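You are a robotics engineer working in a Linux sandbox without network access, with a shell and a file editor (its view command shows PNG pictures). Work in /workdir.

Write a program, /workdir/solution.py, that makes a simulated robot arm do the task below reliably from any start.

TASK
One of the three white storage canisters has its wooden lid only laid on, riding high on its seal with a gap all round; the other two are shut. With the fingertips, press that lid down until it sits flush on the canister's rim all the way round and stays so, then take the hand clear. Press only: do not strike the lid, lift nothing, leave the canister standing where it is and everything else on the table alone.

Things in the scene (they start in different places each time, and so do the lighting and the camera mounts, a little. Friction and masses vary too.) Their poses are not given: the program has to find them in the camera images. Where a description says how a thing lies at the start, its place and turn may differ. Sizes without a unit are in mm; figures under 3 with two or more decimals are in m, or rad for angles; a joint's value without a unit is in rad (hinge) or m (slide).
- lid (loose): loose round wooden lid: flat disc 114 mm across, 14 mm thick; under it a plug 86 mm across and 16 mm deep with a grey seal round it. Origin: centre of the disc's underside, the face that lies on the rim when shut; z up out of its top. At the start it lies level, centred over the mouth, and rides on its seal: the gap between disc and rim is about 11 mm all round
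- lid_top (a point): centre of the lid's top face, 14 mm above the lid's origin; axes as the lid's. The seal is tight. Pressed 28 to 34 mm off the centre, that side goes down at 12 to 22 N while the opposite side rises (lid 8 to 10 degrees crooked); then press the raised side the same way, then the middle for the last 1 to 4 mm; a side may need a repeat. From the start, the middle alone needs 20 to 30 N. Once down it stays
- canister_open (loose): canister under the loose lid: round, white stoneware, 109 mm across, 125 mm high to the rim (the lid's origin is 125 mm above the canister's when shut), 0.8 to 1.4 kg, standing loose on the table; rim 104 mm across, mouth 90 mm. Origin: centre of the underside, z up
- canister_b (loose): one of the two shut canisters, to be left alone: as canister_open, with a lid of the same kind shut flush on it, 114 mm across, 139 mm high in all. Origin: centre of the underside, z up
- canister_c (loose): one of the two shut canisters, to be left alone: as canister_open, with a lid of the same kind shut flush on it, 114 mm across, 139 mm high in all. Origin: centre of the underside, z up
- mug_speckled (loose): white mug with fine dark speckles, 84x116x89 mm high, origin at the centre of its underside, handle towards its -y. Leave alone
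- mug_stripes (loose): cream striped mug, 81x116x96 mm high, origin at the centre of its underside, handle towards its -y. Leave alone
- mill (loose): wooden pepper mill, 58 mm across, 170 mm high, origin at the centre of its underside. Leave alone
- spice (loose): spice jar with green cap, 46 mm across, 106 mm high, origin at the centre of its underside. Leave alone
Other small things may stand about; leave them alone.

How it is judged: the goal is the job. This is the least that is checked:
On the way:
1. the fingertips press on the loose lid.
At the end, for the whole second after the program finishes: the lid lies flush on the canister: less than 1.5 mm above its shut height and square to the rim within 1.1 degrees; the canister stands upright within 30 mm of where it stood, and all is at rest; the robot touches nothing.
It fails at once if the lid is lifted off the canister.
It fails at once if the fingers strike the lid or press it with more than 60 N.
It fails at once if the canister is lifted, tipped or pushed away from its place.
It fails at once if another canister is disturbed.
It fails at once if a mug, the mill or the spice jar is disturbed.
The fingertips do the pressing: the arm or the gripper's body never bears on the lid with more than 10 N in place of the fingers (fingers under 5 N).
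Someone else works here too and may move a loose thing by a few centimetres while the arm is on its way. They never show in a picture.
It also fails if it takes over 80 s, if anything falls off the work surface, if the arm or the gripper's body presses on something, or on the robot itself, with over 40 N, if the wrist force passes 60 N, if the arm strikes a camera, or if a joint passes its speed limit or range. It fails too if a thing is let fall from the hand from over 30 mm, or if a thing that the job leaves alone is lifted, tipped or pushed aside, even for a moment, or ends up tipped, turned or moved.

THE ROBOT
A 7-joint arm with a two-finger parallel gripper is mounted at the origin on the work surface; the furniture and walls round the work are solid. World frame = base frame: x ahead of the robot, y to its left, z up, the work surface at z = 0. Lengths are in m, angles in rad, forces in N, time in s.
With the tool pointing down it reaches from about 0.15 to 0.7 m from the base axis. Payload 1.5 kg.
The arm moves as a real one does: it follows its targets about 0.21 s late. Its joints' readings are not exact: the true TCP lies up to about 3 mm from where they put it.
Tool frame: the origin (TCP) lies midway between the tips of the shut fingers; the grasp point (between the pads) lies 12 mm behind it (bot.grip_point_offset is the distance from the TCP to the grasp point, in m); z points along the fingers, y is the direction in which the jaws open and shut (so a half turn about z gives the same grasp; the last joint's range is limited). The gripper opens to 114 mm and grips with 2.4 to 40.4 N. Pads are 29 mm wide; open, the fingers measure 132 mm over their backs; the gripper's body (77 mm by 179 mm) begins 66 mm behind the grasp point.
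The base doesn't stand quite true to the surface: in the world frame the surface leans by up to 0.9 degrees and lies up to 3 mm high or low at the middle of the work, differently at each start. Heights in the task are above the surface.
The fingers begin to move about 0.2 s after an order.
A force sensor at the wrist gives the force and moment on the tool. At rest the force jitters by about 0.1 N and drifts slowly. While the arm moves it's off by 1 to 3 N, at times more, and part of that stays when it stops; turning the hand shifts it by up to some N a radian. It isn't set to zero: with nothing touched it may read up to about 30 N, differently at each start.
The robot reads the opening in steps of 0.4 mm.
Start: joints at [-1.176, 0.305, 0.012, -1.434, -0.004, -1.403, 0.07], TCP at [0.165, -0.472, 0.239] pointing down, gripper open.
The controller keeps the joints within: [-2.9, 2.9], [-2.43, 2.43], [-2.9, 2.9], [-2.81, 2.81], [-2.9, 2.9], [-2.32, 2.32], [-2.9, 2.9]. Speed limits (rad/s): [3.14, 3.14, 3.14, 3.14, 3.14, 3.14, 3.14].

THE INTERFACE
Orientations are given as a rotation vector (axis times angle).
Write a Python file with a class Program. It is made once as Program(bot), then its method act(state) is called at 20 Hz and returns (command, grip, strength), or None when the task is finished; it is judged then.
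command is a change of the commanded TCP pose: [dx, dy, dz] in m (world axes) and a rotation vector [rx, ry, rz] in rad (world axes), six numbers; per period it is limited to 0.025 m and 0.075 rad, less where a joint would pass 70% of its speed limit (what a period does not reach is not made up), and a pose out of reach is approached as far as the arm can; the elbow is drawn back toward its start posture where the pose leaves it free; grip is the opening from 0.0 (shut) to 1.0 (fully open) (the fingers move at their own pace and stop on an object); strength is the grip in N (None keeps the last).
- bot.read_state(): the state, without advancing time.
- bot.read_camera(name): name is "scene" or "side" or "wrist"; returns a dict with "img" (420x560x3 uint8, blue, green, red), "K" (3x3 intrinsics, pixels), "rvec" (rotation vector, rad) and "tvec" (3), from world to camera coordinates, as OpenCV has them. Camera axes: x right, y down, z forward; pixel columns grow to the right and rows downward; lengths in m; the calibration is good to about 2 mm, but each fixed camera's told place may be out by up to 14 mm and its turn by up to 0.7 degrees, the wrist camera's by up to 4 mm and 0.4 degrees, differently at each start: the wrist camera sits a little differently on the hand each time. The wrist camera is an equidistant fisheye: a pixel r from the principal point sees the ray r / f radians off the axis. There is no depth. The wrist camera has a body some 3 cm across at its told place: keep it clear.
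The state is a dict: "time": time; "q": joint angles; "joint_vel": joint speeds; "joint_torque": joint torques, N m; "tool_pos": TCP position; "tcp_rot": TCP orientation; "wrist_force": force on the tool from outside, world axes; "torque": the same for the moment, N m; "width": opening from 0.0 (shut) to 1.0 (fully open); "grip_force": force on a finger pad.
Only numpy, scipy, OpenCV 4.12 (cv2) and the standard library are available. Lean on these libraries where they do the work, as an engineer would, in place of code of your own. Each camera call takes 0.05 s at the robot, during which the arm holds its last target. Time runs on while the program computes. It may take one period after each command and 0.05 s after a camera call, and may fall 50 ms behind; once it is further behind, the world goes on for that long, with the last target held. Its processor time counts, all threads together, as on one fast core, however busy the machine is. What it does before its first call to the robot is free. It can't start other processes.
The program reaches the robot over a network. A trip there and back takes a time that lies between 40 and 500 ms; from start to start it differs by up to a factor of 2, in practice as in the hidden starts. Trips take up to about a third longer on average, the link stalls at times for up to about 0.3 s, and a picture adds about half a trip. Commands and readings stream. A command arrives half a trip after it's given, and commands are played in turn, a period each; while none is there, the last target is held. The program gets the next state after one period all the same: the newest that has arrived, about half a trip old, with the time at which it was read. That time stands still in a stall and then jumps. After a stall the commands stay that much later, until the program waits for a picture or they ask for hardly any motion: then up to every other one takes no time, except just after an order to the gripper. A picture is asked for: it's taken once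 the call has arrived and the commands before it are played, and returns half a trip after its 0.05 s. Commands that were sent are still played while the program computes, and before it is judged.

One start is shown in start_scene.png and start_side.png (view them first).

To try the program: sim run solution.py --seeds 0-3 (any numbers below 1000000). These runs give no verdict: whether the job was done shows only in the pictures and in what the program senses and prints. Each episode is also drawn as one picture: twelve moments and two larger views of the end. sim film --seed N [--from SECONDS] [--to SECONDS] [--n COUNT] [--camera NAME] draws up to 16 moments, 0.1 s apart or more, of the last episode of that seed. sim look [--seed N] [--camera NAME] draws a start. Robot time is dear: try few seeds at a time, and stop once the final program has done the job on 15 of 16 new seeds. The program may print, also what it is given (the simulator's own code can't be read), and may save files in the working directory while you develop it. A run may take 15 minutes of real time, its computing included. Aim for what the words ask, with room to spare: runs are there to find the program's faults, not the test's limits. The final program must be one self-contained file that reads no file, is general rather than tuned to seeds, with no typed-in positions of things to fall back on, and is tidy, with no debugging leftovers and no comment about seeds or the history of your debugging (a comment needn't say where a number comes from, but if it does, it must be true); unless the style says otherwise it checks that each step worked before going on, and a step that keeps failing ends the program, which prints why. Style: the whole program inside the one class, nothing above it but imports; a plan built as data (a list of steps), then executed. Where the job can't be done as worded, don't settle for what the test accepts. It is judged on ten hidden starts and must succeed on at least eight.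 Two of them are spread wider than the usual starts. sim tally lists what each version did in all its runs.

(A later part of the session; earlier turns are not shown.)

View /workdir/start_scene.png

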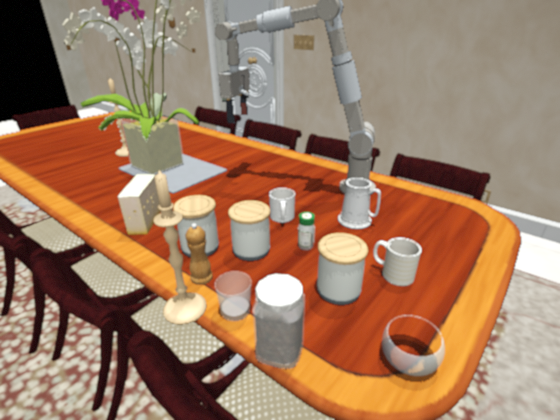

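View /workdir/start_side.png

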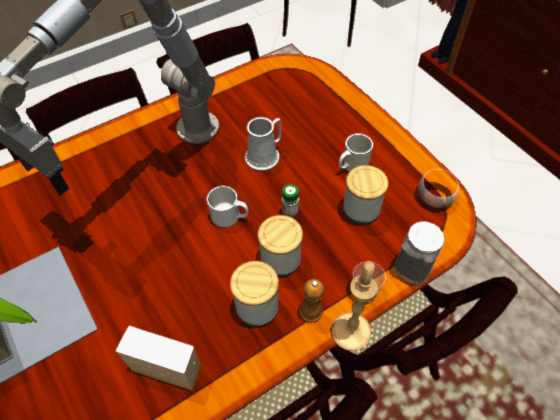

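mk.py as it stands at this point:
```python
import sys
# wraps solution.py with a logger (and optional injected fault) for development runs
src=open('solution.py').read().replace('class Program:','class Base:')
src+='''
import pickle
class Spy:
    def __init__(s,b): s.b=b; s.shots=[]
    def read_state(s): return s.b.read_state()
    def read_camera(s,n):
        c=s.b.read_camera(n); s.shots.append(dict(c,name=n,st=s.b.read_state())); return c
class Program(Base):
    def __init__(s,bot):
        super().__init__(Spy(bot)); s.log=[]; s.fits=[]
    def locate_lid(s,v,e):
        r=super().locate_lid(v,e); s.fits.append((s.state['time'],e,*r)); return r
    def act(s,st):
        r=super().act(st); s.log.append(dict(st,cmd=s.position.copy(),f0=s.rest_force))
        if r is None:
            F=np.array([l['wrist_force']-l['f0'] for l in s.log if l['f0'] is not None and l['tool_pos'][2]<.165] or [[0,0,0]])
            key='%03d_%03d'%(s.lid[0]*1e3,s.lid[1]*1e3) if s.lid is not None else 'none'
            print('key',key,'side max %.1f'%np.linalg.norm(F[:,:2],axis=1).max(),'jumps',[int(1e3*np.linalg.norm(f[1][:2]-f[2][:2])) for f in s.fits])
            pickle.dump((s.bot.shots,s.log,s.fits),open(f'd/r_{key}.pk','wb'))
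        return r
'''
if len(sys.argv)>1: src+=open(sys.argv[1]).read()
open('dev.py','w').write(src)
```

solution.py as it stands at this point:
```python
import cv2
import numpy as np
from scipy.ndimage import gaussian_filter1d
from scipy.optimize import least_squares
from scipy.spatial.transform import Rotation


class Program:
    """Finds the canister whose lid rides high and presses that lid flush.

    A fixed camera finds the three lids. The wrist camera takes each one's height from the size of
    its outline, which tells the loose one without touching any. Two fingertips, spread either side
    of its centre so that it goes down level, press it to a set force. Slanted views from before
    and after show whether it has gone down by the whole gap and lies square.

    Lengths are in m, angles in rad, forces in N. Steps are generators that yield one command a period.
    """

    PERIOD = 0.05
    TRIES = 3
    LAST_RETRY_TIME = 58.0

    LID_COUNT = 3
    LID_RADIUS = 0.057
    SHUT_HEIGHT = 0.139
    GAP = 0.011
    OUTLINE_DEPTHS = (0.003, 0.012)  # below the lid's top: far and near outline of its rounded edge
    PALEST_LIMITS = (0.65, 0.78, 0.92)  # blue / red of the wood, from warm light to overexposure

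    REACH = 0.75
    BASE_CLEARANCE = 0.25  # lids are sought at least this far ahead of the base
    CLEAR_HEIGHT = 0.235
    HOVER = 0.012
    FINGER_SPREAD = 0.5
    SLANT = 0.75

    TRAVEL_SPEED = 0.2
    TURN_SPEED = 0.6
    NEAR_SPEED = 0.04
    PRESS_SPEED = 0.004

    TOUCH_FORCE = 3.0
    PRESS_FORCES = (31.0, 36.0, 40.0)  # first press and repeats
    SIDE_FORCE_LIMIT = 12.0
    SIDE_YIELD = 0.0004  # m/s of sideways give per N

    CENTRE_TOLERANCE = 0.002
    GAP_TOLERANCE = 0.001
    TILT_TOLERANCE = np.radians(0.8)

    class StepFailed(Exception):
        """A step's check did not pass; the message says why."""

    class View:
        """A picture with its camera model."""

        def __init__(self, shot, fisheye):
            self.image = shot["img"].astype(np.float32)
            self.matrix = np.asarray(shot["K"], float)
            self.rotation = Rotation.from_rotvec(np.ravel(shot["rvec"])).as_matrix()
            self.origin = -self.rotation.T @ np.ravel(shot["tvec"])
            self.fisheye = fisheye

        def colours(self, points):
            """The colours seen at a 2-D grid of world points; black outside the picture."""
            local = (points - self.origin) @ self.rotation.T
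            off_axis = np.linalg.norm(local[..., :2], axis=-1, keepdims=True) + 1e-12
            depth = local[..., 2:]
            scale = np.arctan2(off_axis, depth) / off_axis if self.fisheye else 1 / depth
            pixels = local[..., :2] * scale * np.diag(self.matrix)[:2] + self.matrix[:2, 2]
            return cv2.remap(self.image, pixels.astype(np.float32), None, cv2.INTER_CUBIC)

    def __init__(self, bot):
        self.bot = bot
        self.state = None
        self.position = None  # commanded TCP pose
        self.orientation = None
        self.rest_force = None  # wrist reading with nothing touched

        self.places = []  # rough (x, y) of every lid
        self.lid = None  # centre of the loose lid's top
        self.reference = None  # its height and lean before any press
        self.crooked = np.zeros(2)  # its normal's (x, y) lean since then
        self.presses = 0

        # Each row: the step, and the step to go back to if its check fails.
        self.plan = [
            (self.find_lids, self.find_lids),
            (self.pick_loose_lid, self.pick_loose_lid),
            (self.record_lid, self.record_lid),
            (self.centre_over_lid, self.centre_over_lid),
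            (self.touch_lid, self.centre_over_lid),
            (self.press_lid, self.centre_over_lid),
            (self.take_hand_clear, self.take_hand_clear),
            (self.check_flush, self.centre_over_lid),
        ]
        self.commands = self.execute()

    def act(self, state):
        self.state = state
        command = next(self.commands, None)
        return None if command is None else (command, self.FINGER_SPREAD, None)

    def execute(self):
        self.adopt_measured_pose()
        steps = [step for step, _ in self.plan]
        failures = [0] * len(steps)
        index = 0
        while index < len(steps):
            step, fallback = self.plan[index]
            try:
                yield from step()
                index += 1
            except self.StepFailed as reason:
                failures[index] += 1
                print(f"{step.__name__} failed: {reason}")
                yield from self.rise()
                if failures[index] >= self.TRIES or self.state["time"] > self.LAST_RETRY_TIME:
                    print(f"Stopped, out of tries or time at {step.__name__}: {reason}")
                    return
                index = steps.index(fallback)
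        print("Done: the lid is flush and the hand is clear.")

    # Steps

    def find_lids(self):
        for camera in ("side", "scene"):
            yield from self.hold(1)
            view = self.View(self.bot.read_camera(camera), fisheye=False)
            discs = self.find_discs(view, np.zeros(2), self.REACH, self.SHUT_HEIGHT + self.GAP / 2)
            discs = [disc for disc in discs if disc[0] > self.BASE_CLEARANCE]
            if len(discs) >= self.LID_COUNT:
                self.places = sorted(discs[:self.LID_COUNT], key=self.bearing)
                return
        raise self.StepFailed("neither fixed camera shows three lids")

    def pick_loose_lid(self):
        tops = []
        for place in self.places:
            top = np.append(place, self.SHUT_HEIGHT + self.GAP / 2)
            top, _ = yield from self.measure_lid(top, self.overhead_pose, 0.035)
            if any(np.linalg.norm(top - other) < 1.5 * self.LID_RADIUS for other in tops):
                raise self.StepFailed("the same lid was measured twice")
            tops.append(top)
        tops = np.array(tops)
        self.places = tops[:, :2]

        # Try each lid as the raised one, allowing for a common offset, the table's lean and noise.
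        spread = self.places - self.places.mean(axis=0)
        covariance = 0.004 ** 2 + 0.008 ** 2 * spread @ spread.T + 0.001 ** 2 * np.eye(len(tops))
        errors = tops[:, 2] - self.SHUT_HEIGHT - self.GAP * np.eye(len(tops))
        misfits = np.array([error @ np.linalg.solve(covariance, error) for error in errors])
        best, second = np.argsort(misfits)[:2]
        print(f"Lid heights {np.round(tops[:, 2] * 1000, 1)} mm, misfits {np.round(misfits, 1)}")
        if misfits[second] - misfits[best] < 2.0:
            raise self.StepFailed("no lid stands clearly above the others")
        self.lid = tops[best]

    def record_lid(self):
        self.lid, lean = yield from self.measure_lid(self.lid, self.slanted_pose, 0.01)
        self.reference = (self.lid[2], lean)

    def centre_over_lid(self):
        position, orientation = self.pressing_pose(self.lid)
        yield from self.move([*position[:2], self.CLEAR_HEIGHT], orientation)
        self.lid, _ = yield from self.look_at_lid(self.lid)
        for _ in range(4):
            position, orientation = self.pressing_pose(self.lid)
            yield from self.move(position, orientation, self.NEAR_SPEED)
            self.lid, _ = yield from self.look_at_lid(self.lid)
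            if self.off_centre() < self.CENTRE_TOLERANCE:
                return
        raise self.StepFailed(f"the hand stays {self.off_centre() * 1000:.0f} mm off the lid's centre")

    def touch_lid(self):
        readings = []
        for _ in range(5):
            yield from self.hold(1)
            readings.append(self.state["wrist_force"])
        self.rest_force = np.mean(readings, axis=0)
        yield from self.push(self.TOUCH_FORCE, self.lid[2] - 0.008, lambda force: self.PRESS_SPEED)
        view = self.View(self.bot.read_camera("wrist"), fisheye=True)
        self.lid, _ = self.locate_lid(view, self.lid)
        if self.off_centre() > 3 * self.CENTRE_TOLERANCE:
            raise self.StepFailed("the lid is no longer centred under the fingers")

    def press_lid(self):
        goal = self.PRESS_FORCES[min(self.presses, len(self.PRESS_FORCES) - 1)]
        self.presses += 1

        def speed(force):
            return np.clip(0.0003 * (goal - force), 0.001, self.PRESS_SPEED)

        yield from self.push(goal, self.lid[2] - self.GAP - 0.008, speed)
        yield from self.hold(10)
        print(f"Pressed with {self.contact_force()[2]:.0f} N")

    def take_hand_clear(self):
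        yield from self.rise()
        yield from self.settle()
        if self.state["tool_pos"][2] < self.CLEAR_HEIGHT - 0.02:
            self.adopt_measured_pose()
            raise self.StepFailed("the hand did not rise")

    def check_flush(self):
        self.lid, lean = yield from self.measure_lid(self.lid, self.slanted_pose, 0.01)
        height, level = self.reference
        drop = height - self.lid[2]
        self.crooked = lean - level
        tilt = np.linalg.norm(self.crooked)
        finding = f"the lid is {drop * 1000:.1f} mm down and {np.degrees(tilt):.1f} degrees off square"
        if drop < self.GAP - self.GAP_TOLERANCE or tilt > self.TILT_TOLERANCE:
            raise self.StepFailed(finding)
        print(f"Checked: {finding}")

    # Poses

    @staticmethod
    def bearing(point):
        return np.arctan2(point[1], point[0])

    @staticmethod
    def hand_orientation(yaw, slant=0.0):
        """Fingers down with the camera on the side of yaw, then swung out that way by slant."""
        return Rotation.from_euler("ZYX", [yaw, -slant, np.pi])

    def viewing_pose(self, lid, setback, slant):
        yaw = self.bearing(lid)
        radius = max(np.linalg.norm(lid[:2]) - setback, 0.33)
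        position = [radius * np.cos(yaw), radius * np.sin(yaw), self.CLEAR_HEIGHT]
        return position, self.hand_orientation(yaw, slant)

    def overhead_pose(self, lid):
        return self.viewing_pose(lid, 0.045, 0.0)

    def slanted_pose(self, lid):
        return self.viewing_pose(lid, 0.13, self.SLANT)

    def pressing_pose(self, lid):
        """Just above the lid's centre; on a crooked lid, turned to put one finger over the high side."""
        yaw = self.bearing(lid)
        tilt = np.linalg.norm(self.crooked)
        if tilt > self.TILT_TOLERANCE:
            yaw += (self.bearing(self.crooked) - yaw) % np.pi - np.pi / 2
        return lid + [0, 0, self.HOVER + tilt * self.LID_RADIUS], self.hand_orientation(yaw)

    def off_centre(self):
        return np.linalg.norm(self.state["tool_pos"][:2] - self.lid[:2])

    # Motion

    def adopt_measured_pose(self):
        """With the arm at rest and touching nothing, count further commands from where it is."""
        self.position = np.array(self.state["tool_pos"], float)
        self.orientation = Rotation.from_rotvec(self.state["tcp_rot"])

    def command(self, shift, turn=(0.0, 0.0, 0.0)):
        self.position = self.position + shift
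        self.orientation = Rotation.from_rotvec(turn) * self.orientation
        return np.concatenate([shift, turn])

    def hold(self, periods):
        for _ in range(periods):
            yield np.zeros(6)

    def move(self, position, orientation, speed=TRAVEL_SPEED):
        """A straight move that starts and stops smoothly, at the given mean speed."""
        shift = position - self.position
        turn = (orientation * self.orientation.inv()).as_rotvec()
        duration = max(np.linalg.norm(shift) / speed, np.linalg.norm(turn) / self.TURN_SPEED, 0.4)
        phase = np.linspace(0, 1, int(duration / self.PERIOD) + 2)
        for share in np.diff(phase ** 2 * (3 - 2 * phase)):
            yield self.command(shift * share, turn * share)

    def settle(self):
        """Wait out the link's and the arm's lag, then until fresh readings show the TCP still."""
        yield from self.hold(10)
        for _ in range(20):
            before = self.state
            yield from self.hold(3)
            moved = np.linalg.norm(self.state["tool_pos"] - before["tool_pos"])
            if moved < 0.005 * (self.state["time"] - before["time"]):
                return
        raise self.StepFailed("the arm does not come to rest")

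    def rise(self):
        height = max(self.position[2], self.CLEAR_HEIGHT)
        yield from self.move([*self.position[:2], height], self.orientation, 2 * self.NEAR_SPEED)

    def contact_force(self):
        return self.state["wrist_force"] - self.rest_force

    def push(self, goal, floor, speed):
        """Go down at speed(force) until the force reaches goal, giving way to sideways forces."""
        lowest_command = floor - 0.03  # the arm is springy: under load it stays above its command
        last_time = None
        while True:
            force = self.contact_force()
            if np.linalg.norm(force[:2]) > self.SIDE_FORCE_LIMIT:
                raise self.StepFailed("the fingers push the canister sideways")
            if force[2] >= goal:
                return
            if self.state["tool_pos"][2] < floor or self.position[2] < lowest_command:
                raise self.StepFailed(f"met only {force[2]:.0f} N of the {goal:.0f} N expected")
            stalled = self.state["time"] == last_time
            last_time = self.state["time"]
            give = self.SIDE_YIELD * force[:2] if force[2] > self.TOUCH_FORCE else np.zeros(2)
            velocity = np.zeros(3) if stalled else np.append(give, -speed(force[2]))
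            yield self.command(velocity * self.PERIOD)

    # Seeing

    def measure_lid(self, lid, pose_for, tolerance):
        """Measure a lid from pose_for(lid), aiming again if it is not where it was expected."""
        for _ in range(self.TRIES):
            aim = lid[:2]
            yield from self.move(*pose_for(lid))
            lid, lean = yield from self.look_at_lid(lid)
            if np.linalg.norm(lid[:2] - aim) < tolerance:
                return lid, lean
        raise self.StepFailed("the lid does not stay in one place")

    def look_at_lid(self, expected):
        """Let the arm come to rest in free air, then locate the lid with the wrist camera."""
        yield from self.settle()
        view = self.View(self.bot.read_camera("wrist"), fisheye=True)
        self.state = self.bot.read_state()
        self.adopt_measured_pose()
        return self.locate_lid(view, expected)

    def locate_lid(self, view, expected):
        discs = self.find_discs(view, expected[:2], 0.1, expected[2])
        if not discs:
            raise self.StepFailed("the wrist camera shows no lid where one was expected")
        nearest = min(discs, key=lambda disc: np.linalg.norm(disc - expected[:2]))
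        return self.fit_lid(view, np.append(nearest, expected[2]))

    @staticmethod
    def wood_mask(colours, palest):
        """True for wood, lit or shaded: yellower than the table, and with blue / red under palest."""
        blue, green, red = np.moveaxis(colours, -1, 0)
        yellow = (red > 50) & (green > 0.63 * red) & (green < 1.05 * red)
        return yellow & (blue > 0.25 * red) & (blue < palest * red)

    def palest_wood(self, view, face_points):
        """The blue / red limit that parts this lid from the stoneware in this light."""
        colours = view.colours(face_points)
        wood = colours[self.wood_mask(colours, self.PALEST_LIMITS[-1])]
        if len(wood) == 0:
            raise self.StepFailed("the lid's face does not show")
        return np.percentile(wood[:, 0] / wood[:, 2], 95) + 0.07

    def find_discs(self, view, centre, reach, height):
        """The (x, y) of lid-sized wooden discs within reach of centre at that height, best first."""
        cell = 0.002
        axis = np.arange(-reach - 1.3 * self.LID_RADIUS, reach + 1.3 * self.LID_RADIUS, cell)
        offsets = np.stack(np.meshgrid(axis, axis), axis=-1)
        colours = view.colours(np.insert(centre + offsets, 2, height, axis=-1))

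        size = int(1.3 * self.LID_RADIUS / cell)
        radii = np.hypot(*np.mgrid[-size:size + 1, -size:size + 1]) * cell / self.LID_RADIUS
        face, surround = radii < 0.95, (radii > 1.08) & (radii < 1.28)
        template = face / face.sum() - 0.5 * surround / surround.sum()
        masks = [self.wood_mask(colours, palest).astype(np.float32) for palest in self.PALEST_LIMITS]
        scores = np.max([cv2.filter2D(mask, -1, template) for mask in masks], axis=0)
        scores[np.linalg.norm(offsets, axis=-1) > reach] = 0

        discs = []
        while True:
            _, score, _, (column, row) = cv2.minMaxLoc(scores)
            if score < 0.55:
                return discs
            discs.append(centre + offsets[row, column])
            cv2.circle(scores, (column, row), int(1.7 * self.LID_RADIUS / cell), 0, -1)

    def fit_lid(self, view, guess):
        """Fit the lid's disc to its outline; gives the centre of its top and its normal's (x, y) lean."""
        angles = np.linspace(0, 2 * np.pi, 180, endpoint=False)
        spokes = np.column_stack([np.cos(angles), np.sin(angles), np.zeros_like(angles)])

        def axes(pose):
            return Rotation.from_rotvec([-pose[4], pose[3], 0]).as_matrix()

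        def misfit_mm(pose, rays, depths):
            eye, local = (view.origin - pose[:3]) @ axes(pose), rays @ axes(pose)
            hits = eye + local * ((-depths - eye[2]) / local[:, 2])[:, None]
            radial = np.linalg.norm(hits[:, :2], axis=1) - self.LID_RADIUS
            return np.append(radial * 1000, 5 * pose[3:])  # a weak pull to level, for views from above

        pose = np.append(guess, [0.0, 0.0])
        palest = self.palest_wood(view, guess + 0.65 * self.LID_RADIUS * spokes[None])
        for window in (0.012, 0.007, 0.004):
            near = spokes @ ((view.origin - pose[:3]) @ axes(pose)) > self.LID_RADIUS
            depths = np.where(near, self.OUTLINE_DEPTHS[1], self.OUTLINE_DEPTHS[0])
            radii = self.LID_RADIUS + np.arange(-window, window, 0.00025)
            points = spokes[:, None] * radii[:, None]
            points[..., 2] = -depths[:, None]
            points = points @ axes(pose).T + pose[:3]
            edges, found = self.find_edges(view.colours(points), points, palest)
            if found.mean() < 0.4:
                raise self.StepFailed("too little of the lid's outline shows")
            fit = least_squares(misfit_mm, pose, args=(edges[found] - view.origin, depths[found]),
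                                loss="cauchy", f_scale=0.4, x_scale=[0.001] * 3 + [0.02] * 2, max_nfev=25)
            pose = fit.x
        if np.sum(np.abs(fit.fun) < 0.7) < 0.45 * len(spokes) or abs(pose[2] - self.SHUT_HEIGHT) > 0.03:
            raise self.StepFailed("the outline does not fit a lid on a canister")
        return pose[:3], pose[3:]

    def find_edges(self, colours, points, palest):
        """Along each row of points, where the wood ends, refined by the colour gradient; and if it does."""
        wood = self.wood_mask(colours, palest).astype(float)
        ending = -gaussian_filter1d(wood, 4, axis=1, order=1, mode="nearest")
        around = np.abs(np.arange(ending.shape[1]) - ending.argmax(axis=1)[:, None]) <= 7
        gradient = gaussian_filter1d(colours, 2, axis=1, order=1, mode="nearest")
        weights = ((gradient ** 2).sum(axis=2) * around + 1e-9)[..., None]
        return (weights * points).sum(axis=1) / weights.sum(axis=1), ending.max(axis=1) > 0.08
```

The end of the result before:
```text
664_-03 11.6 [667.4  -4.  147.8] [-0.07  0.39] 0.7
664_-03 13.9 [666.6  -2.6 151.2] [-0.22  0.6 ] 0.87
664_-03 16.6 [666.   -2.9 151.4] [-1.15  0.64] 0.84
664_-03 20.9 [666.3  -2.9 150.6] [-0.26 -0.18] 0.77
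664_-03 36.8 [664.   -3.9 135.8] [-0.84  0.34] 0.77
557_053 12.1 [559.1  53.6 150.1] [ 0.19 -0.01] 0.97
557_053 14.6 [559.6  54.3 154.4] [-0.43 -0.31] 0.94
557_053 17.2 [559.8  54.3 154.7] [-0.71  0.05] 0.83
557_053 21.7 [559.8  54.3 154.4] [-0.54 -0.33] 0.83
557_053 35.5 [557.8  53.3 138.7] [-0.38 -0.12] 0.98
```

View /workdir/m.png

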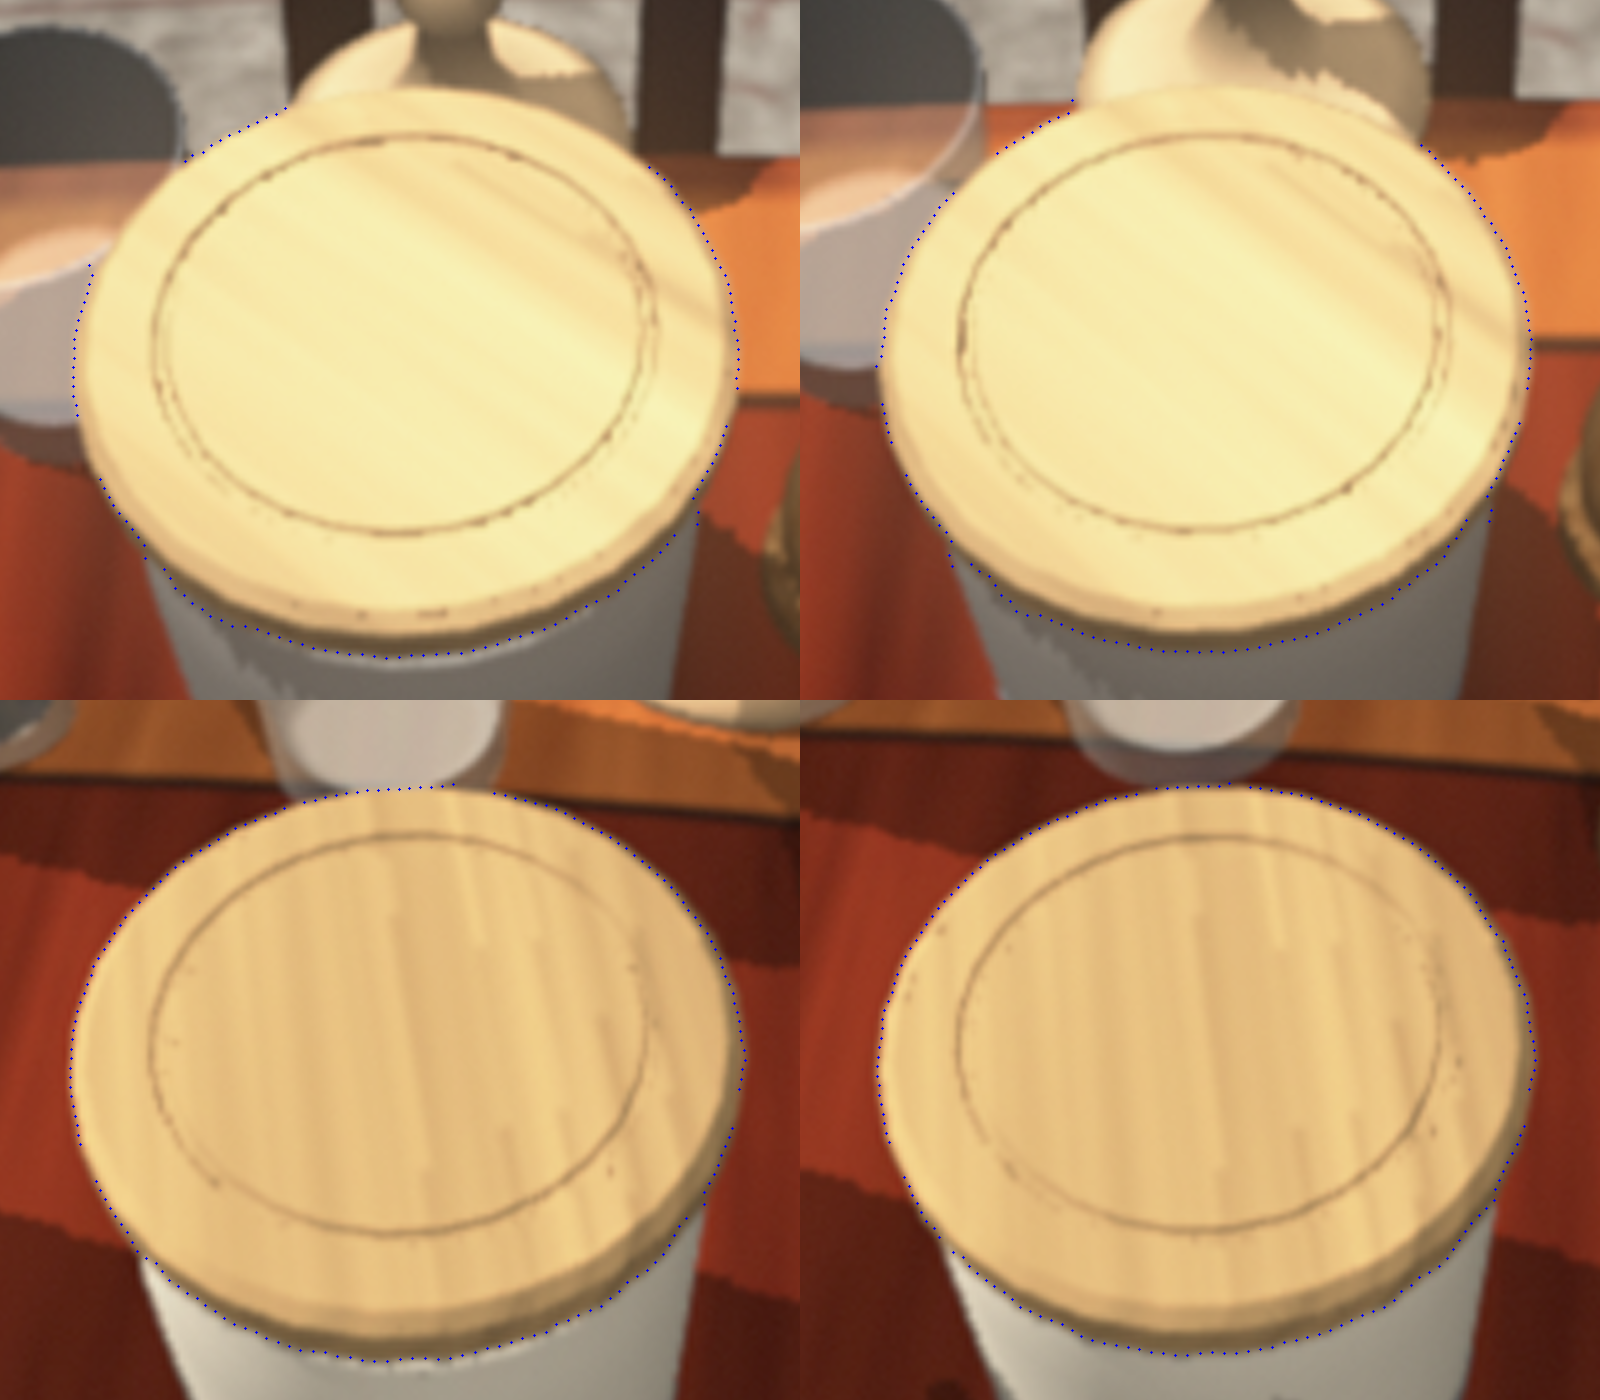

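```bash
cd /workdir; cat > an3.py <<'E'
import pickle,numpy as np,glob,cv2,sys
from solution import Program
from scipy.spatial.transform import Rotation
from scipy.optimize import least_squares
from scipy.ndimage import gaussian_filter1d
np.set_printoptions(suppress=True,linewidth=200)
P=Program(None)
A=np.linspace(0,2*np.pi,360,endpoint=False);N=np.c_[np.cos(A),np.sin(A),0*A]
ax=lambda p:Rotation.from_rotvec([-p[4],p[3],0]).as_matrix()
def groove(v,p,l,R=.0435):
    pose=np.r_[p,l]
    for w in (.005,.003):
        r=R+np.arange(-w,w,.00025); pts=(N[:,None]*r[:,None])@ax(pose).T+pose[:3]
        g=np.log(v.colours(pts).sum(2)+1); d=gaussian_filter1d(g,2.5,axis=1,order=2,mode='nearest')
        j=d.argmax(1); W=np.maximum(d,0)**2*(abs(np.arange(len(r))-j[:,None])<=4)+1e-15
        E=(W[...,None]*pts).sum(1)/W.sum(1)[:,None]; ok=d.max(1)>np.percentile(d.max(1),15); rays=(E-v.origin)[ok]
        def f(x):
            e=(v.origin-x[:3])@ax(x);q=rays@ax(x);h=e-q*(e[2]/q[:,2])[:,None];return (np.linalg.norm(h[:,:2],axis=1)-R)*1e3
        s=least_squares(f,pose,loss='cauchy',f_scale=.3,x_scale=[.001]*3+[.02]*2);pose=s.x
    return pose,np.median(abs(s.fun))
for f in sorted(glob.glob('d/r_*')):
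    S,log,fits=pickle.load(open(f,'rb')); W=[c for c in S if c['name']=='wrist' and abs(Rotation.from_rotvec(c['st']['tcp_rot']).as_matrix()[2,2])<.9]
    o=[];g=[]
    for c in W[-2:]:
        v=P.View(c,True);p,l=P.locate_lid(v,np.r_[fits[-1][2][:2],.143]);o.append(np.r_[p,l]);x,e=groove(v,p,l);g.append(x)
    k=[1e3]*3+[57.3]*2
    print(f,((o[1]-o[0])*k).round(2),((g[1]-g[0])*k).round(2),round(e,2),((g[1]-o[1])*k).round(1))
S,log,fits=pickle.load(open('d/r_664_-03.pk','rb'))
L=[l for l in log if l['f0'] is not None]; i=int(np.argmax([l['wrist_force'][2] for l in L]))
for l in L[i-90:i:8]+L[i:i+35]: print(round(l['time'],2),(l['cmd']*1e3).round(1),(l['tool_pos']*1e3).round(1),(l['wrist_force']-l['f0']).round(1))
E
python3 an3.py
```

```text
d/r_465_-127.pk [  0.06   0.26 -11.     0.1    0.09] [ -0.17   0.31 -10.95   0.36   0.09] 0.2 [ 5.5 -0.9 -7.1  2.3 -0.3]
d/r_491_122.pk [ -1.22  -0.17 -11.47   0.03  -0.18] [-2.28 -0.68 -9.97  0.81  0.38] 0.2 [ 4.8  2.2 -6.7  1.2  2.2]
d/r_527_276.pk [ -0.38  -0.04 -11.23  -0.35  -0.09] [ -0.73  -0.22 -10.74   0.2    0.3 ] 0.18 [ 5.   3.3 -7.4  1.9  1.5]
d/r_530_049.pk [ -0.31  -0.1  -11.13  -0.2   -0.19] [ -0.36  -0.2  -10.98   0.42  -0.23] 0.18 [ 6.   1.4 -7.4  2.2  1.1]
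d/r_557_053.pk [ -1.24  -0.32 -11.39  -0.53  -0.14] [ -1.29  -0.44 -11.47   0.24  -0.11] 0.16 [ 6.9  2.1 -9.2  1.2  2.2]
d/r_561_095.pk [ -1.45  -0.03 -10.7    0.25  -0.21] [ -1.29   0.16 -11.14   0.15   0.36] 0.18 [ 6.   1.9 -7.9  2.1  1.3]
d/r_573_216.pk [ -1.1   -0.16 -11.29  -0.01  -0.2 ] [ -1.15  -0.02 -11.31   0.22   0.23] 0.17 [ 5.2  2.7 -7.1  2.3  1.1]
d/r_664_-03.pk [ -3.54   0.17 -11.81  -0.69   0.01] [ -4.09   0.06 -11.3    0.12   0.09] 0.19 [ 6.2  0.8 -7.5  2.3  0.9]
27.77 [662.9  -1.  126.7] [666.5  -3.  139. ] [-3.5  1.2 25.9]
28.18 [662.3  -0.8 126.1] [666.5  -3.  139. ] [-3.5  1.1 26.8]
28.57 [661.8  -0.6 125.6] [666.5  -3.  139. ] [-2.6  1.1 26.6]
28.98 [661.4  -0.4 125.2] [666.5  -3.  139. ] [-2.6  1.2 27.8]
29.38 [661.1  -0.2 124.8] [666.4  -3.  139. ] [-2.3  1.3 28.2]
29.77 [660.7   0.  124.4] [666.4  -3.  139. ] [-2.   1.2 28.3]
30.17 [660.4   0.2 124. ] [666.4  -3.  139. ] [-2.   1.2 29.2]
30.57 [660.1   0.4 123.6] [666.4  -3.  139. ] [-2.   1.  29.4]
30.98 [659.8   0.6 123.2] [666.4  -3.  139. ] [-1.7  0.9 29.9]
31.37 [659.6   0.7 122.8] [666.4  -3.  139. ] [-1.6  0.9 30.3]
31.77 [659.3   0.8 122.4] [666.4  -3.  139. ] [-1.6  0.6 30.4]
32.17 [659.3   0.8 122.3] [666.4  -3.  139. ] [-1.7  0.7 31.1]
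32.27 [659.3   0.8 122.3] [666.4  -3.  139. ] [-1.4  0.7 31.6]
32.32 [659.3   0.8 122.3] [666.4  -3.  138.9] [-1.4  0.7 31.2]
32.38 [659.3   0.8 122.7] [666.4  -3.  139. ] [-1.5  0.8 31.2]
32.42 [659.3   0.8 123.8] [666.4  -3.  139. ] [-1.7  0.8 31.3]
32.48 [659.3   0.8 125.7] [666.4  -3.  139. ] [-1.5  0.4 31. ]
32.52 [659.3   0.8 128.1] [666.4  -3.  139. ] [-1.5  0.5 30.9]
32.58 [659.3   0.8 131.2] [666.4  -3.  139. ] [-1.6  0.5 31. ]
32.62 [659.3   0.8 134.8] [666.4  -3.  139. ] [-1.5  0.5 31.1]
32.67 [659.3   0.8 138.8] [666.4  -3.  139. ] [-1.4  0.4 30.5]
32.73 [659.3   0.8 143.3] [666.4  -3.  139. ] [-0.6  0.6 29.4]
32.77 [659.3   0.8 148.1] [666.4  -3.  139. ] [ 0.5  0.7 26.7]
32.83 [659.3   0.8 153.3] [666.4  -3.  139.1] [ 0.3  0.4 22.9]
32.88 [659.3   0.8 158.6] [666.4  -3.  139.1] [ 1.8  0.1 20.7]
32.92 [659.3   0.8 164.2] [666.3  -3.  139.2] [ 3.9 -0.5 18.3]
32.98 [659.3   0.8 169.9] [665.8  -3.  139.4] [ 4.5 -0.6  9.4]
33.02 [659.3   0.8 175.7] [662.4  -2.5 139.5] [ 2.6 -0.5  3.1]
33.08 [659.3   0.8 181.6] [658.3  -1.5 139.8] [ 0.4 -0.5 -0.7]
33.11 [659.3   0.8 187.4] [656.1   1.  140.4] [-0.6  2.  -2.2]
33.17 [659.3   0.8 193.1] [653.7   2.7 144. ] [-1.5 -0.2 -0.5]
33.23 [659.3   0.8 198.7] [656.2   4.2 149.2] [-0.6 -0.7 -1.3]
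33.27 [659.3   0.8 204. ] [658.    4.9 155.2] [0.7 0.1 0.1]
33.33 [659.3   0.8 209.2] [657.5   4.7 162. ] [-0.4 -0.5 -0.8]
33.37 [659.3   0.8 214. ] [658.    4.4 167.7] [-0.9  0.8 -0.9]
33.42 [659.3   0.8 218.5] [659.3   3.5 175.8] [ 0.   0.1 -0.9]
33.48 [659.3   0.8 222.5] [659.2   2.4 182.4] [0.3 0.1 0.1]
33.52 [659.3   0.8 226.1] [659.4   1.  188.8] [-0.6 -0.1 -0. ]
33.58 [659.3   0.8 229.2] [659.5  -0.7 194.9] [ 0.2 -0.8 -0.1]
33.62 [659.3   0.8 231.6] [659.5  -1.7 200.7] [ 0.5 -1.1 -0.2]
33.67 [659.3   0.8 233.5] [659.5  -0.8 206. ] [ 0.5  0.4 -0.9]
33.73 [659.3   0.8 234.6] [659.5  -0.3 211. ] [ 0.2  0.2 -0.2]
33.77 [659.3   0.8 235. ] [659.5  -0.4 215.6] [0.1 0.6 0.3]
33.83 [659.3   0.8 235. ] [659.5  -0.5 219.8] [-0.2 -0.4 -0.5]
33.88 [659.3   0.8 235. ] [659.5  -0.2 223.5] [ 0.4 -0.3 -0.7]
33.92 [659.3   0.8 235. ] [659.5  -0.1 226.6] [ 0.2  0.2 -0.5]
33.98 [659.3   0.8 235. ] [659.4  -0.2 229.2] [ 0.  -0.1 -0.5]
```

```bash
cd /workdir; python3 - <<'E'
s=open('solution.py').read()
def rep(a,b):
    global s
    assert s.count(a)==1,a
    s=s.replace(a,b)
rep('''    def rise(self):
''','''    def rise(self):
        """Go straight up, first easing off any load so that the fingers do not drag the lid."""
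        if self.state["tool_pos"][2] - self.position[2] > 0.002:
            yield from self.move(self.state["tool_pos"] + [0, 0, 0.002], self.orientation, self.UNLOAD_SPEED)
            yield from self.hold(4)
''')
rep('''    PRESS_SPEED = 0.004
''','''    PRESS_SPEED = 0.004
    UNLOAD_SPEED = 0.01
''')
rep("SIDE_YIELD = 0.0004","SIDE_YIELD = 0.0003")
rep("0.001, self.PRESS_SPEED","0.0015, self.PRESS_SPEED")
rep("np.radians(0.8)","np.radians(0.9)")
rep("LAST_RETRY_TIME = 58.0","DEADLINE = 72.0  # s; leaves time to take the hand clear")
rep('''                yield from step()
                index += 1''','''                for command in step():
                    yield command
                    if self.state["time"] > self.DEADLINE:
                        raise self.StepFailed("out of time")
                index += 1''')
rep("self.LAST_RETRY_TIME","self.DEADLINE")
rep('''f"Stopped, out of tries or time at {step.__name__}: {reason}"''','''f"Giving up at {step.__name__}: {reason}"''')
open('solution.py','w').write(s)
E
cat > inj_touch.py <<'E'
Logged=Program
class Program(Logged):
    DEADLINE=79
    def __init__(s,bot):
        super().__init__(bot); s.plan.insert(3,(s.before,s.before)); s.plan.append((s.after,s.after))
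    def feel(s):
        s.FINGER_SPREAD=0.; R=s.hand_orientation(s.bearing(s.lid)); c=s.lid.copy(); z=[]; top=c[2]+.012
        yield from s.move(c+[0,0,.05],R)
        for a in (0,2.094,4.189):
            yield from s.move([c[0]+.035*np.cos(a),c[1]+.035*np.sin(a),top],R,.08); yield from s.settle(); s.adopt_measured_pose()
            s.rest_force=s.state['wrist_force']
            yield from s.push(1.6,c[2]-.01,lambda f:.004)
            z.append(s.state['tool_pos'][2]); top=z[-1]+.004
            yield from s.move([*s.position[:2],top],R,.03)
        s.FINGER_SPREAD=.5
        yield from s.rise()
        return np.array(z)
    def before(s): s.z0=yield from s.feel()
    def after(s):
        z=yield from s.feel(); print('TOUCH drop',((s.z0-z)*1e3).round(2))
E
cat > inj_crook.py <<'E'
Logged=Program
class Program(Logged):
    def __init__(s,bot):
        super().__init__(bot); s.plan.insert(3,(s.spoil,s.spoil)); s.plan.insert(4,(s.check_flush2,s.centre_over_lid))
    def check_flush2(s): yield from s.check_flush()
    def spoil(s):
        s.FINGER_SPREAD=0.; R=s.hand_orientation(s.bearing(s.lid)); c=s.lid.copy(); a=s.bearing(c)+(3.14 if c[1]>.1 else .8)
        yield from s.move(c+[0,0,.06],R)
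        yield from s.move(c+[.032*np.cos(a),.032*np.sin(a),.012],R,.08); yield from s.settle(); s.adopt_measured_pose()
        s.rest_force=s.state['wrist_force']
        yield from s.push(22,c[2]-.02,lambda f:.004)
        yield from s.rise(); s.FINGER_SPREAD=.5
E
python3 mk.py inj_touch.py; sim run dev.py --seeds 38-38;  sim run dev.py --seeds 23-23; python3 mk.py inj_crook.py; sim run dev.py --seeds 4-5
```

```text
seed 38: ran (65.9 s, 0.2 s of it while the program computed)
  peaks (forces smoothed over 0.04 s; joint_speed as a share of its limit): {'wrist_N': 31.98, 'joint_speed': 0.45}
  printed:
    Lid heights [141.2 151.2 137.1] mm, misfits [167.    1.8 167.4]
    Pressed with 31 N
    Checked: the lid is 11.9 mm down and 0.7 degrees off square
    TOUCH drop [11.01 12.32 11.17]
    Done: the lid is flush and the hand is clear.
    key 667_-04 side max 5.3 jumps [11, 10, 14, 1, 1, 0, 2, 1]
seed 38 drawn, picture: /workdir/pics/film_19_38.png
1 run
seed 23: ran (65.24 s, 0.22 s of it while the program computed)
  peaks (forces smoothed over 0.04 s; joint_speed as a share of its limit): {'wrist_N': 31.93, 'joint_speed': 0.38}
  printed:
    Lid heights [145.1 153.4 140.7] mm, misfits [161.9   2.1 209.2]
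    Pressed with 31 N
    Checked: the lid is 11.3 mm down and 0.5 degrees off square
    TOUCH drop [10.77 13.25 12.  ]
    Done: the lid is flush and the hand is clear.
    key 559_053 side max 5.9 jumps [14, 15, 14, 0, 1, 0, 0, 1]
seed 23 drawn, picture: /workdir/pics/film_20_23.png
1 run
seed 4: ran (45.88 s, 0.22 s of it while the program computed)
  peaks (forces smoothed over 0.04 s; joint_speed as a share of its limit): {'wrist_N': 32.21, 'joint_speed': 0.39}
  printed:
    Lid heights [137.  147.8 135.8] mm, misfits [174.1   0.6 210.6]
    Checked: the lid is 11.2 mm down and 0.1 degrees off square
    Pressed with 32 N
    Checked: the lid is 11.4 mm down and 0.3 degrees off square
    Done: the lid is flush and the hand is clear.
    key 530_049 side max 6.0 jumps [9, 10, 12, 3, 0, 3, 0, 0, 3]
seed 5: ran (50.31 s, 0.28 s of it while the program computed)
  peaks (forces smoothed over 0.04 s; joint_speed as a share of its limit): {'wrist_N': 33.12, 'joint_speed': 0.4}
  printed:
    Lid heights [131.3 134.9 148.1] mm, misfits [ 59.5 222.    3.7]
    check_flush2 failed: the lid is 4.7 mm down and 6.3 degrees off square
    Pressed with 33 N
    Checked: the lid is 11.3 mm down and 0.3 degrees off square
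    Done: the lid is flush and the hand is clear.
    key 573_217 side max 4.6 jumps [4, 7, 8, 2, 2, 5, 0, 0, 5]
seed 4 drawn, picture: /workdir/pics/film_22_4.png
seed 5 drawn, picture: /workdir/pics/film_22_5.png
2 run
```

```bash
cd /workdir; cat > inj_touch.py <<'E'
Logged=Program
class Program(Logged):
    DEADLINE=79
    def __init__(s,bot):
        super().__init__(bot); s.plan.append((s.after,s.after))
    def feel(s,c):
        s.FINGER_SPREAD=0.; R=s.hand_orientation(0); z=[]; top=c[2]+.010
        yield from s.move([*c[:2],.21],R)
        for a in (0,2.094,4.189):
            yield from s.move([c[0]+.033*np.cos(a),c[1]+.033*np.sin(a),top],R,.08); yield from s.settle(); s.adopt_measured_pose()
            s.rest_force=s.state['wrist_force']
            yield from s.push(4,c[2]-.012,lambda f:.005); yield from s.hold(6)
            z.append(s.state['tool_pos'].copy()); top=z[-1][2]+.004
            yield from s.move([*s.position[:2],top],R,.02)
        yield from s.rise()
        z=np.array(z); k=np.linalg.solve(np.c_[z[:,:2]-c[:2],np.ones(3)],z[:,2])
        print('TOUCH at',c[:2].round(3),'slope deg',np.degrees(k[:2]).round(2),'height',round(k[2]*1e3,2))
    def after(s):
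        c=s.lid+[0,0,.003]
        yield from s.feel(c)
        o=sorted(s.places,key=lambda p:np.linalg.norm(p-c[:2]))[1]
        yield from s.feel(np.r_[o,c[2]])
E
python3 mk.py inj_touch.py; sim run dev.py --seeds 38-38;  sim run dev.py --seeds 23-23
```

View /workdir/pics/film_22_5.png

```text
seed 38: ran (80.93 s, 0.2 s of it while the program computed)
  peaks (forces smoothed over 0.04 s; joint_speed as a share of its limit): {'wrist_N': 36.58, 'joint_speed': 0.47}
  printed:
    Lid heights [141.2 151.2 137.1] mm, misfits [167.    1.8 167.4]
    Pressed with 31 N
    check_flush failed: the lid is 11.8 mm down and 0.9 degrees off square
    Pressed with 36 N
    Checked: the lid is 11.7 mm down and 0.8 degrees off square
    after failed: out of time
    Giving up at after: out of time
    key 667_-04 side max 4.6 jumps [11, 10, 14, 1, 1, 0, 0, 1, 1, 0, 0, 1]
seed 38 drawn, picture: /workdir/pics/film_23_38.png
1 run
seed 23: ran (67.53 s, 0.22 s of it while the program computed)
  peaks (forces smoothed over 0.04 s; joint_speed as a share of its limit): {'wrist_N': 31.72, 'joint_speed': 0.37}
  printed:
    Lid heights [145.1 153.4 140.7] mm, misfits [161.9   2.1 209.2]
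    Pressed with 31 N
    Checked: the lid is 11.4 mm down and 0.5 degrees off square
    TOUCH at [0.559 0.054] slope deg [ 0.23 -0.4 ] height 140.39
    TOUCH at [0.566 0.244] slope deg [ 0.21 -0.48] height 139.09
    Done: the lid is flush and the hand is clear.
    key 559_053 side max 5.7 jumps [14, 15, 14, 0, 0, 0, 0, 0]
seed 23 drawn, picture: /workdir/pics/film_24_23.png
1 run
```

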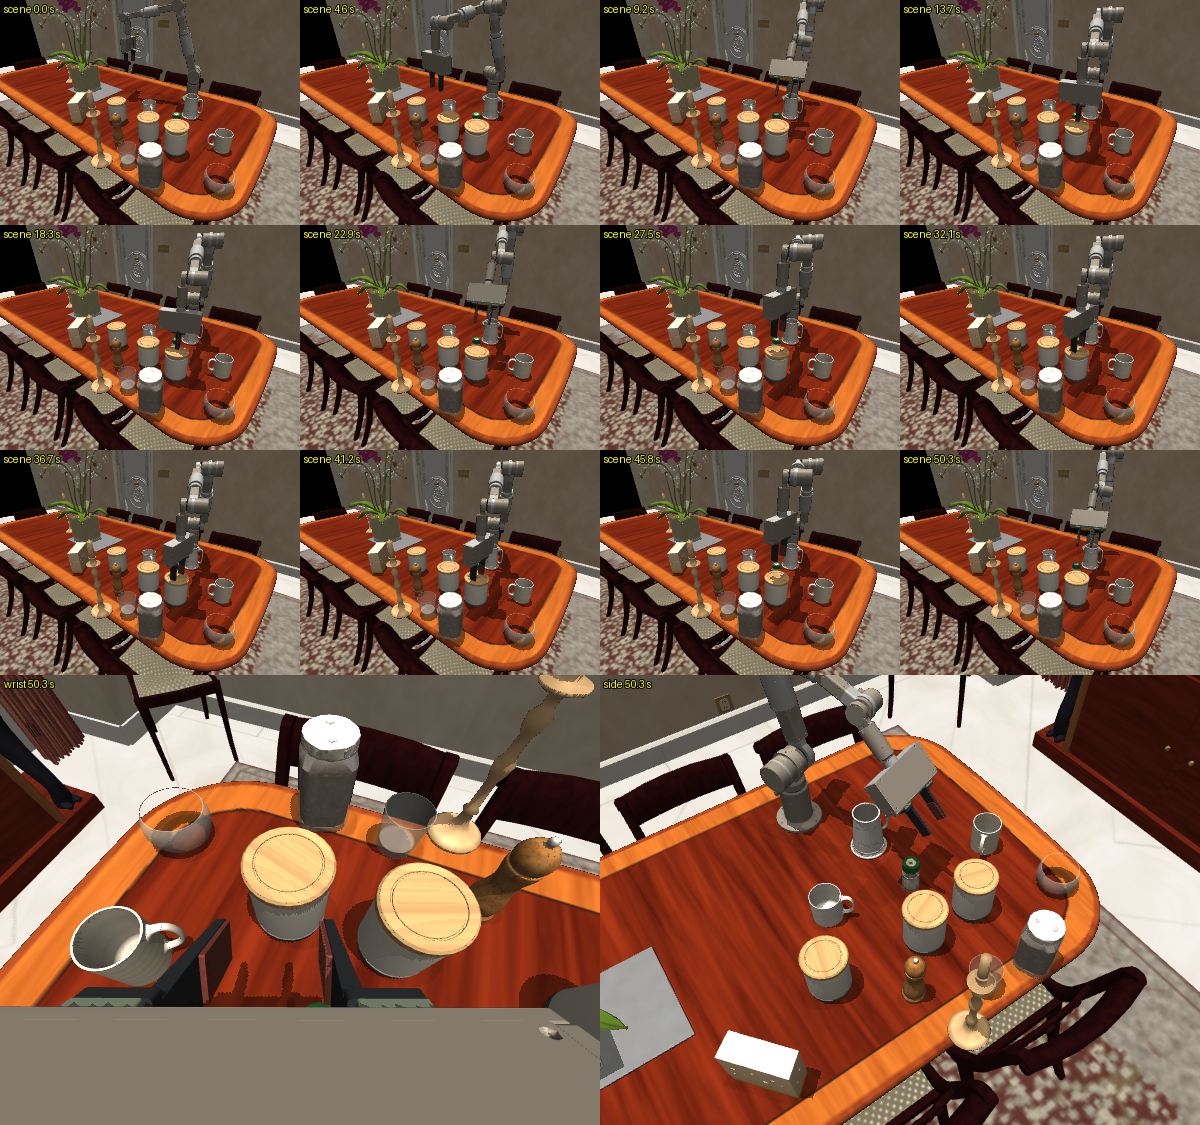

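```bash
cd /workdir; python3 - <<'E'
s=open('solution.py').read()
i=s.index("    def fit_lid(")
s=s[:i]+'''    def fit_lid(self, view, guess):
        """The centre of the lid's top, from its outline, and its normal's (x, y) lean, also from its groove."""
        pose = np.append(guess, [0.0, 0.0])
        palest = self.palest_wood(view, guess + 0.65 * self.LID_RADIUS * self.SPOKES[None])
        for window in (0.012, 0.007, 0.004):
            near = self.SPOKES @ ((view.origin - pose[:3]) @ self.lid_axes(pose)) > self.LID_RADIUS
            depths = np.where(near, self.OUTLINE_DEPTHS[1], self.OUTLINE_DEPTHS[0])
            pose, share = self.fit_ring(view, pose, self.LID_RADIUS, depths, window,
                                        lambda colours: self.edge_weights(colours, palest))
        if share < 0.45 or abs(pose[2] - self.SHUT_HEIGHT) > 0.03:
            raise self.StepFailed("the outline does not fit a lid on a canister")

        groove, on_top = pose, np.zeros(len(self.SPOKES))
        for window in (0.005, 0.003):
            groove, share = self.fit_ring(view, groove, self.GROOVE_RADIUS, on_top, window, self.line_weights)
        lean = (pose[3:] + groove[3:]) / 2 if share > 0.6 else pose[3:]
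        return pose[:3], lean

    @staticmethod
    def lid_axes(pose):
        """A lid's pose is the centre of its top followed by its normal's (x, y) lean."""
        return Rotation.from_rotvec([-pose[4], pose[3], 0]).as_matrix()

    def fit_ring(self, view, pose, radius, depths, window, weigh):
        """Refine a lid's pose from a ring on it that weigh() marks along each spoke.

        Also gives the share of the spokes that agree with the result.
        """
        points = self.SPOKES[:, None] * (radius + np.arange(-window, window, 0.00025))[:, None]
        points[..., 2] = -depths[:, None]
        points = points @ self.lid_axes(pose).T + pose[:3]
        weights = weigh(view.colours(points))
        found = weights.sum(axis=1) > 0
        if not found.any():
            return pose, 0.0
        weights = weights[found, :, None]
        rays = (weights * points[found]).sum(axis=1) / weights.sum(axis=1) - view.origin

        def misfit_mm(trial):
            axes = self.lid_axes(trial)
            eye, local = (view.origin - trial[:3]) @ axes, rays @ axes
            hits = eye + local * ((-depths[found] - eye[2]) / local[:, 2])[:, None]
            radial = np.linalg.norm(hits[:, :2], axis=1) - radius
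            return np.append(radial * 1000, 5 * trial[3:])  # a weak pull to level, for views from above

        fit = least_squares(misfit_mm, pose, loss="cauchy", f_scale=0.4,
                            x_scale=[0.001] * 3 + [0.02] * 2, max_nfev=25)
        return fit.x, np.sum(np.abs(fit.fun[:-2]) < 0.7) / len(self.SPOKES)

    @staticmethod
    def near_peak(profiles, samples):
        return np.abs(np.arange(profiles.shape[1]) - profiles.argmax(axis=1)[:, None]) <= samples

    def edge_weights(self, colours, palest):
        """Along each spoke, the colour gradient round the place where the wood ends; zero if it does not."""
        wood = self.wood_mask(colours, palest).astype(float)
        ending = -gaussian_filter1d(wood, 4, axis=1, order=1, mode="nearest")
        gradient = gaussian_filter1d(colours, 2, axis=1, order=1, mode="nearest")
        return (gradient ** 2).sum(axis=2) * self.near_peak(ending, 7) * (ending.max(axis=1) > 0.08)[:, None]

    def line_weights(self, colours):
        """Along each spoke, the response round the strongest thin dark line."""
        brightness = np.log(np.maximum(colours.sum(axis=2), 1))
        dip = gaussian_filter1d(brightness - brightness.mean(axis=1, keepdims=True), 2.5,
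                                axis=1, order=2, mode="nearest")
        return np.maximum(dip, 0) ** 2 * self.near_peak(dip, 4)
'''
s=s.replace('''    SHUT_HEIGHT = 0.139
''','''    GROOVE_RADIUS = 0.0425  # the ring cut in the lid's top
    SHUT_HEIGHT = 0.139
''').replace('''overexposure
''','''overexposure
    SPOKES = np.array([[np.cos(angle), np.sin(angle), 0.0] for angle in np.radians(np.arange(0, 360, 2))])
''').replace("np.radians(0.9)","np.radians(0.8)")
open('solution.py','w').write(s)
E
cat > an4.py <<'E'
import pickle,numpy as np,glob,time
from solution import Program
from scipy.spatial.transform import Rotation
np.set_printoptions(suppress=True,linewidth=200)
class Q(Program):
    def fit_ring(s,*a):
        r=super().fit_ring(*a); s.sh.append(round(r[1],2)); return r
P=Q(None)
for f in sorted(glob.glob('d/r_*')):
    S,log,fits=pickle.load(open(f,'rb')); W=[c for c in S if c['name']=='wrist']; o=[];m=[];t=time.process_time()
    for c,ft in zip(W,fits):
        P.sh=[];p,l=P.locate_lid(P.View(c,True),ft[1]);m.append(P.sh[2])
        if abs(Rotation.from_rotvec(c['st']['tcp_rot']).as_matrix()[2,2])<.9:o.append(np.r_[p,l]);g=P.sh[-1]
    print(f,[((x-o[0])*([1e3]*3+[57.3]*2)).round(2).tolist() for x in o[1:]],g,min(m),round((time.process_time()-t)/len(W),3))
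E
python3 an4.py
```

```text
Traceback (most recent call last):
  File "/workdir/an4.py", line 12, in <module>
    P.sh=[];p,l=P.locate_lid(P.View(c,True),ft[1]);m.append(P.sh[2])
                ~~~~~~~~~~~~^^^^^^^^^^^^^^^^^^^^^^
  File "/workdir/solution.py", line 344, in locate_lid
    raise self.StepFailed("the wrist camera shows no lid where one was expected")
solution.Program.StepFailed: the wrist camera shows no lid where one was expected
```

```bash
cd /workdir; sed -i "s/for c,ft in zip(W,fits):/for c,ft in [(min(W,key=lambda c:abs(c['st']['time']-ft[0])),ft) for ft in fits]:/" an4.py; python3 an4.py
```

```text
d/r_465_-127.pk [[0.07, 0.23, -11.02, 0.08, 0.1]] 0.81 0.79 0.01
d/r_491_122.pk [[-1.19, -0.16, -11.48, 0.1, 0.17]] 0.8 0.79 0.033
d/r_527_276.pk [[-0.36, -0.01, -11.25, -0.05, 0.03]] 0.83 0.77 0.014
d/r_530_049.pk [[-0.26, -0.04, -11.25, 0.27, 0.07], [-0.23, -0.04, -11.35, 0.22, 0.04]] 0.82 0.68 0.03
d/r_557_053.pk [[-1.23, -0.3, -11.43, -0.06, -0.12]] 0.81 0.77 0.031
d/r_559_053.pk [[0.11, 0.01, -11.42, 0.1, -0.2]] 0.81 0.77 0.03
d/r_561_095.pk [[-1.39, 0.02, -10.78, 0.13, 0.16]] 0.83 0.78 0.028
d/r_573_216.pk [[-1.05, -0.2, -11.32, 0.17, -0.04]] 0.82 0.66 0.012
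d/r_573_217.pk [[-2.01, 0.03, -4.65, -6.42, -0.47], [-1.05, 0.28, -11.33, -0.04, 0.09]] 0.82 0.54 0.03
d/r_664_-03.pk [[-3.41, 0.15, -12.03, -0.24, -0.2]] 0.79 0.59 0.029
d/r_667_-04.pk [[0.12, 0.04, -11.8, -0.23, 0.05], [0.04, -0.11, -11.65, -0.2, -0.03]] 0.82 0.59 0.029
```

```bash
cd /workdir; sed -i 's/share < 0.45/share < 0.4/' solution.py; sim run solution.py --seeds 100-107
```

```text
seed 100: ran (35.58 s, 0.18 s of it while the program computed)
  peaks (forces smoothed over 0.04 s; joint_speed as a share of its limit): {'wrist_N': 31.43, 'joint_speed': 0.39}
  printed:
    Lid heights [136.5 135.6 147.3] mm, misfits [ 31.7 140.4   0.8]
    Pressed with 32 N
    Checked: the lid is 11.2 mm down and 0.3 degrees off square
    Done: the lid is flush and the hand is clear.
seed 101: ran (36.35 s, 0.2 s of it while the program computed)
  peaks (forces smoothed over 0.04 s; joint_speed as a share of its limit): {'wrist_N': 32.29, 'joint_speed': 0.4}
  printed:
    Lid heights [137.  137.1 146.8] mm, misfits [ 45.9 156.    0.7]
    Pressed with 32 N
    Checked: the lid is 11.2 mm down and 0.2 degrees off square
    Done: the lid is flush and the hand is clear.
seed 102: ran (35.86 s, 0.17 s of it while the program computed)
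  peaks (forces smoothed over 0.04 s; joint_speed as a share of its limit): {'wrist_N': 31.8, 'joint_speed': 0.42}
  printed:
    Lid heights [141.3 132.4 133.5] mm, misfits [  4.  142.9  37. ]
    Pressed with 31 N
    Checked: the lid is 11.1 mm down and 0.2 degrees off square
    Done: the lid is flush and the hand is clear.
seed 103: ran (74.89 s, 0.17 s of it while the program computed)
  peaks (forces smoothed over 0.04 s; joint_speed as a share of its limit): {'wrist_N': 31.92, 'joint_speed': 0.46}
  printed:
    Lid heights [134.6 134.3 145.5] mm, misfits [ 25.8 121.4   1.3]
    Pressed with 31 N
    check_flush failed: the lid is 11.9 mm down and 2.1 degrees off square
    touch_lid failed: the lid is no longer centred under the fingers
    touch_lid failed: the lid is no longer centred under the fingers
    touch_lid failed: the lid is no longer centred under the fingers
    Giving up at touch_lid: the lid is no longer centred under the fingers
seed 104: ran (33.54 s, 0.17 s of it while the program computed)
  peaks (forces smoothed over 0.04 s; joint_speed as a share of its limit): {'wrist_N': 32.27, 'joint_speed': 0.38}
  printed:
    Lid heights [135.3 148.6 138.4] mm, misfits [206.4   1.4 159.9]
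    Pressed with 32 N
    Checked: the lid is 11.5 mm down and 0.1 degrees off square
    Done: the lid is flush and the hand is clear.
seed 105: ran (34.77 s, 0.17 s of it while the program computed)
  peaks (forces smoothed over 0.04 s; joint_speed as a share of its limit): {'wrist_N': 32.63, 'joint_speed': 0.39}
  printed:
    Lid heights [151.6 140.2 139.8] mm, misfits [  0.2 152.5  46.5]
    Pressed with 32 N
    Checked: the lid is 11.1 mm down and 0.2 degrees off square
    Done: the lid is flush and the hand is clear.
seed 106: ran (35.53 s, 0.13 s of it while the program computed)
  peaks (forces smoothed over 0.04 s; joint_speed as a share of its limit): {'wrist_N': 31.82, 'joint_speed': 0.41}
  printed:
    Lid heights [137.  138.7 151.4] mm, misfits [ 50.6 182.7   0.9]
    Pressed with 32 N
    Checked: the lid is 11.1 mm down and 0.1 degrees off square
    Done: the lid is flush and the hand is clear.
seed 107: ran (34.0 s, 0.17 s of it while the program computed)
  peaks (forces smoothed over 0.04 s; joint_speed as a share of its limit): {'wrist_N': 34.05, 'joint_speed': 0.35}
  printed:
    Lid heights [136.1 135.4 145.8] mm, misfits [ 33.3 146.2   0.9]
    Pressed with 34 N
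    Checked: the lid is 11.6 mm down and 0.2 degrees off square
    Done: the lid is flush and the hand is clear.
seed 100 drawn, picture: /workdir/pics/film_32_100.png
seed 101 drawn, picture: /workdir/pics/film_32_101.png
seed 102 drawn, picture: /workdir/pics/film_32_102.png
seed 103 drawn, picture: /workdir/pics/film_32_103.png
seed 104 drawn, picture: /workdir/pics/film_32_104.png
seed 105 drawn, picture: /workdir/pics/film_32_105.png
seed 106 drawn, picture: /workdir/pics/film_32_106.png
seed 107 drawn, picture: /workdir/pics/film_32_107.png
8 run
```

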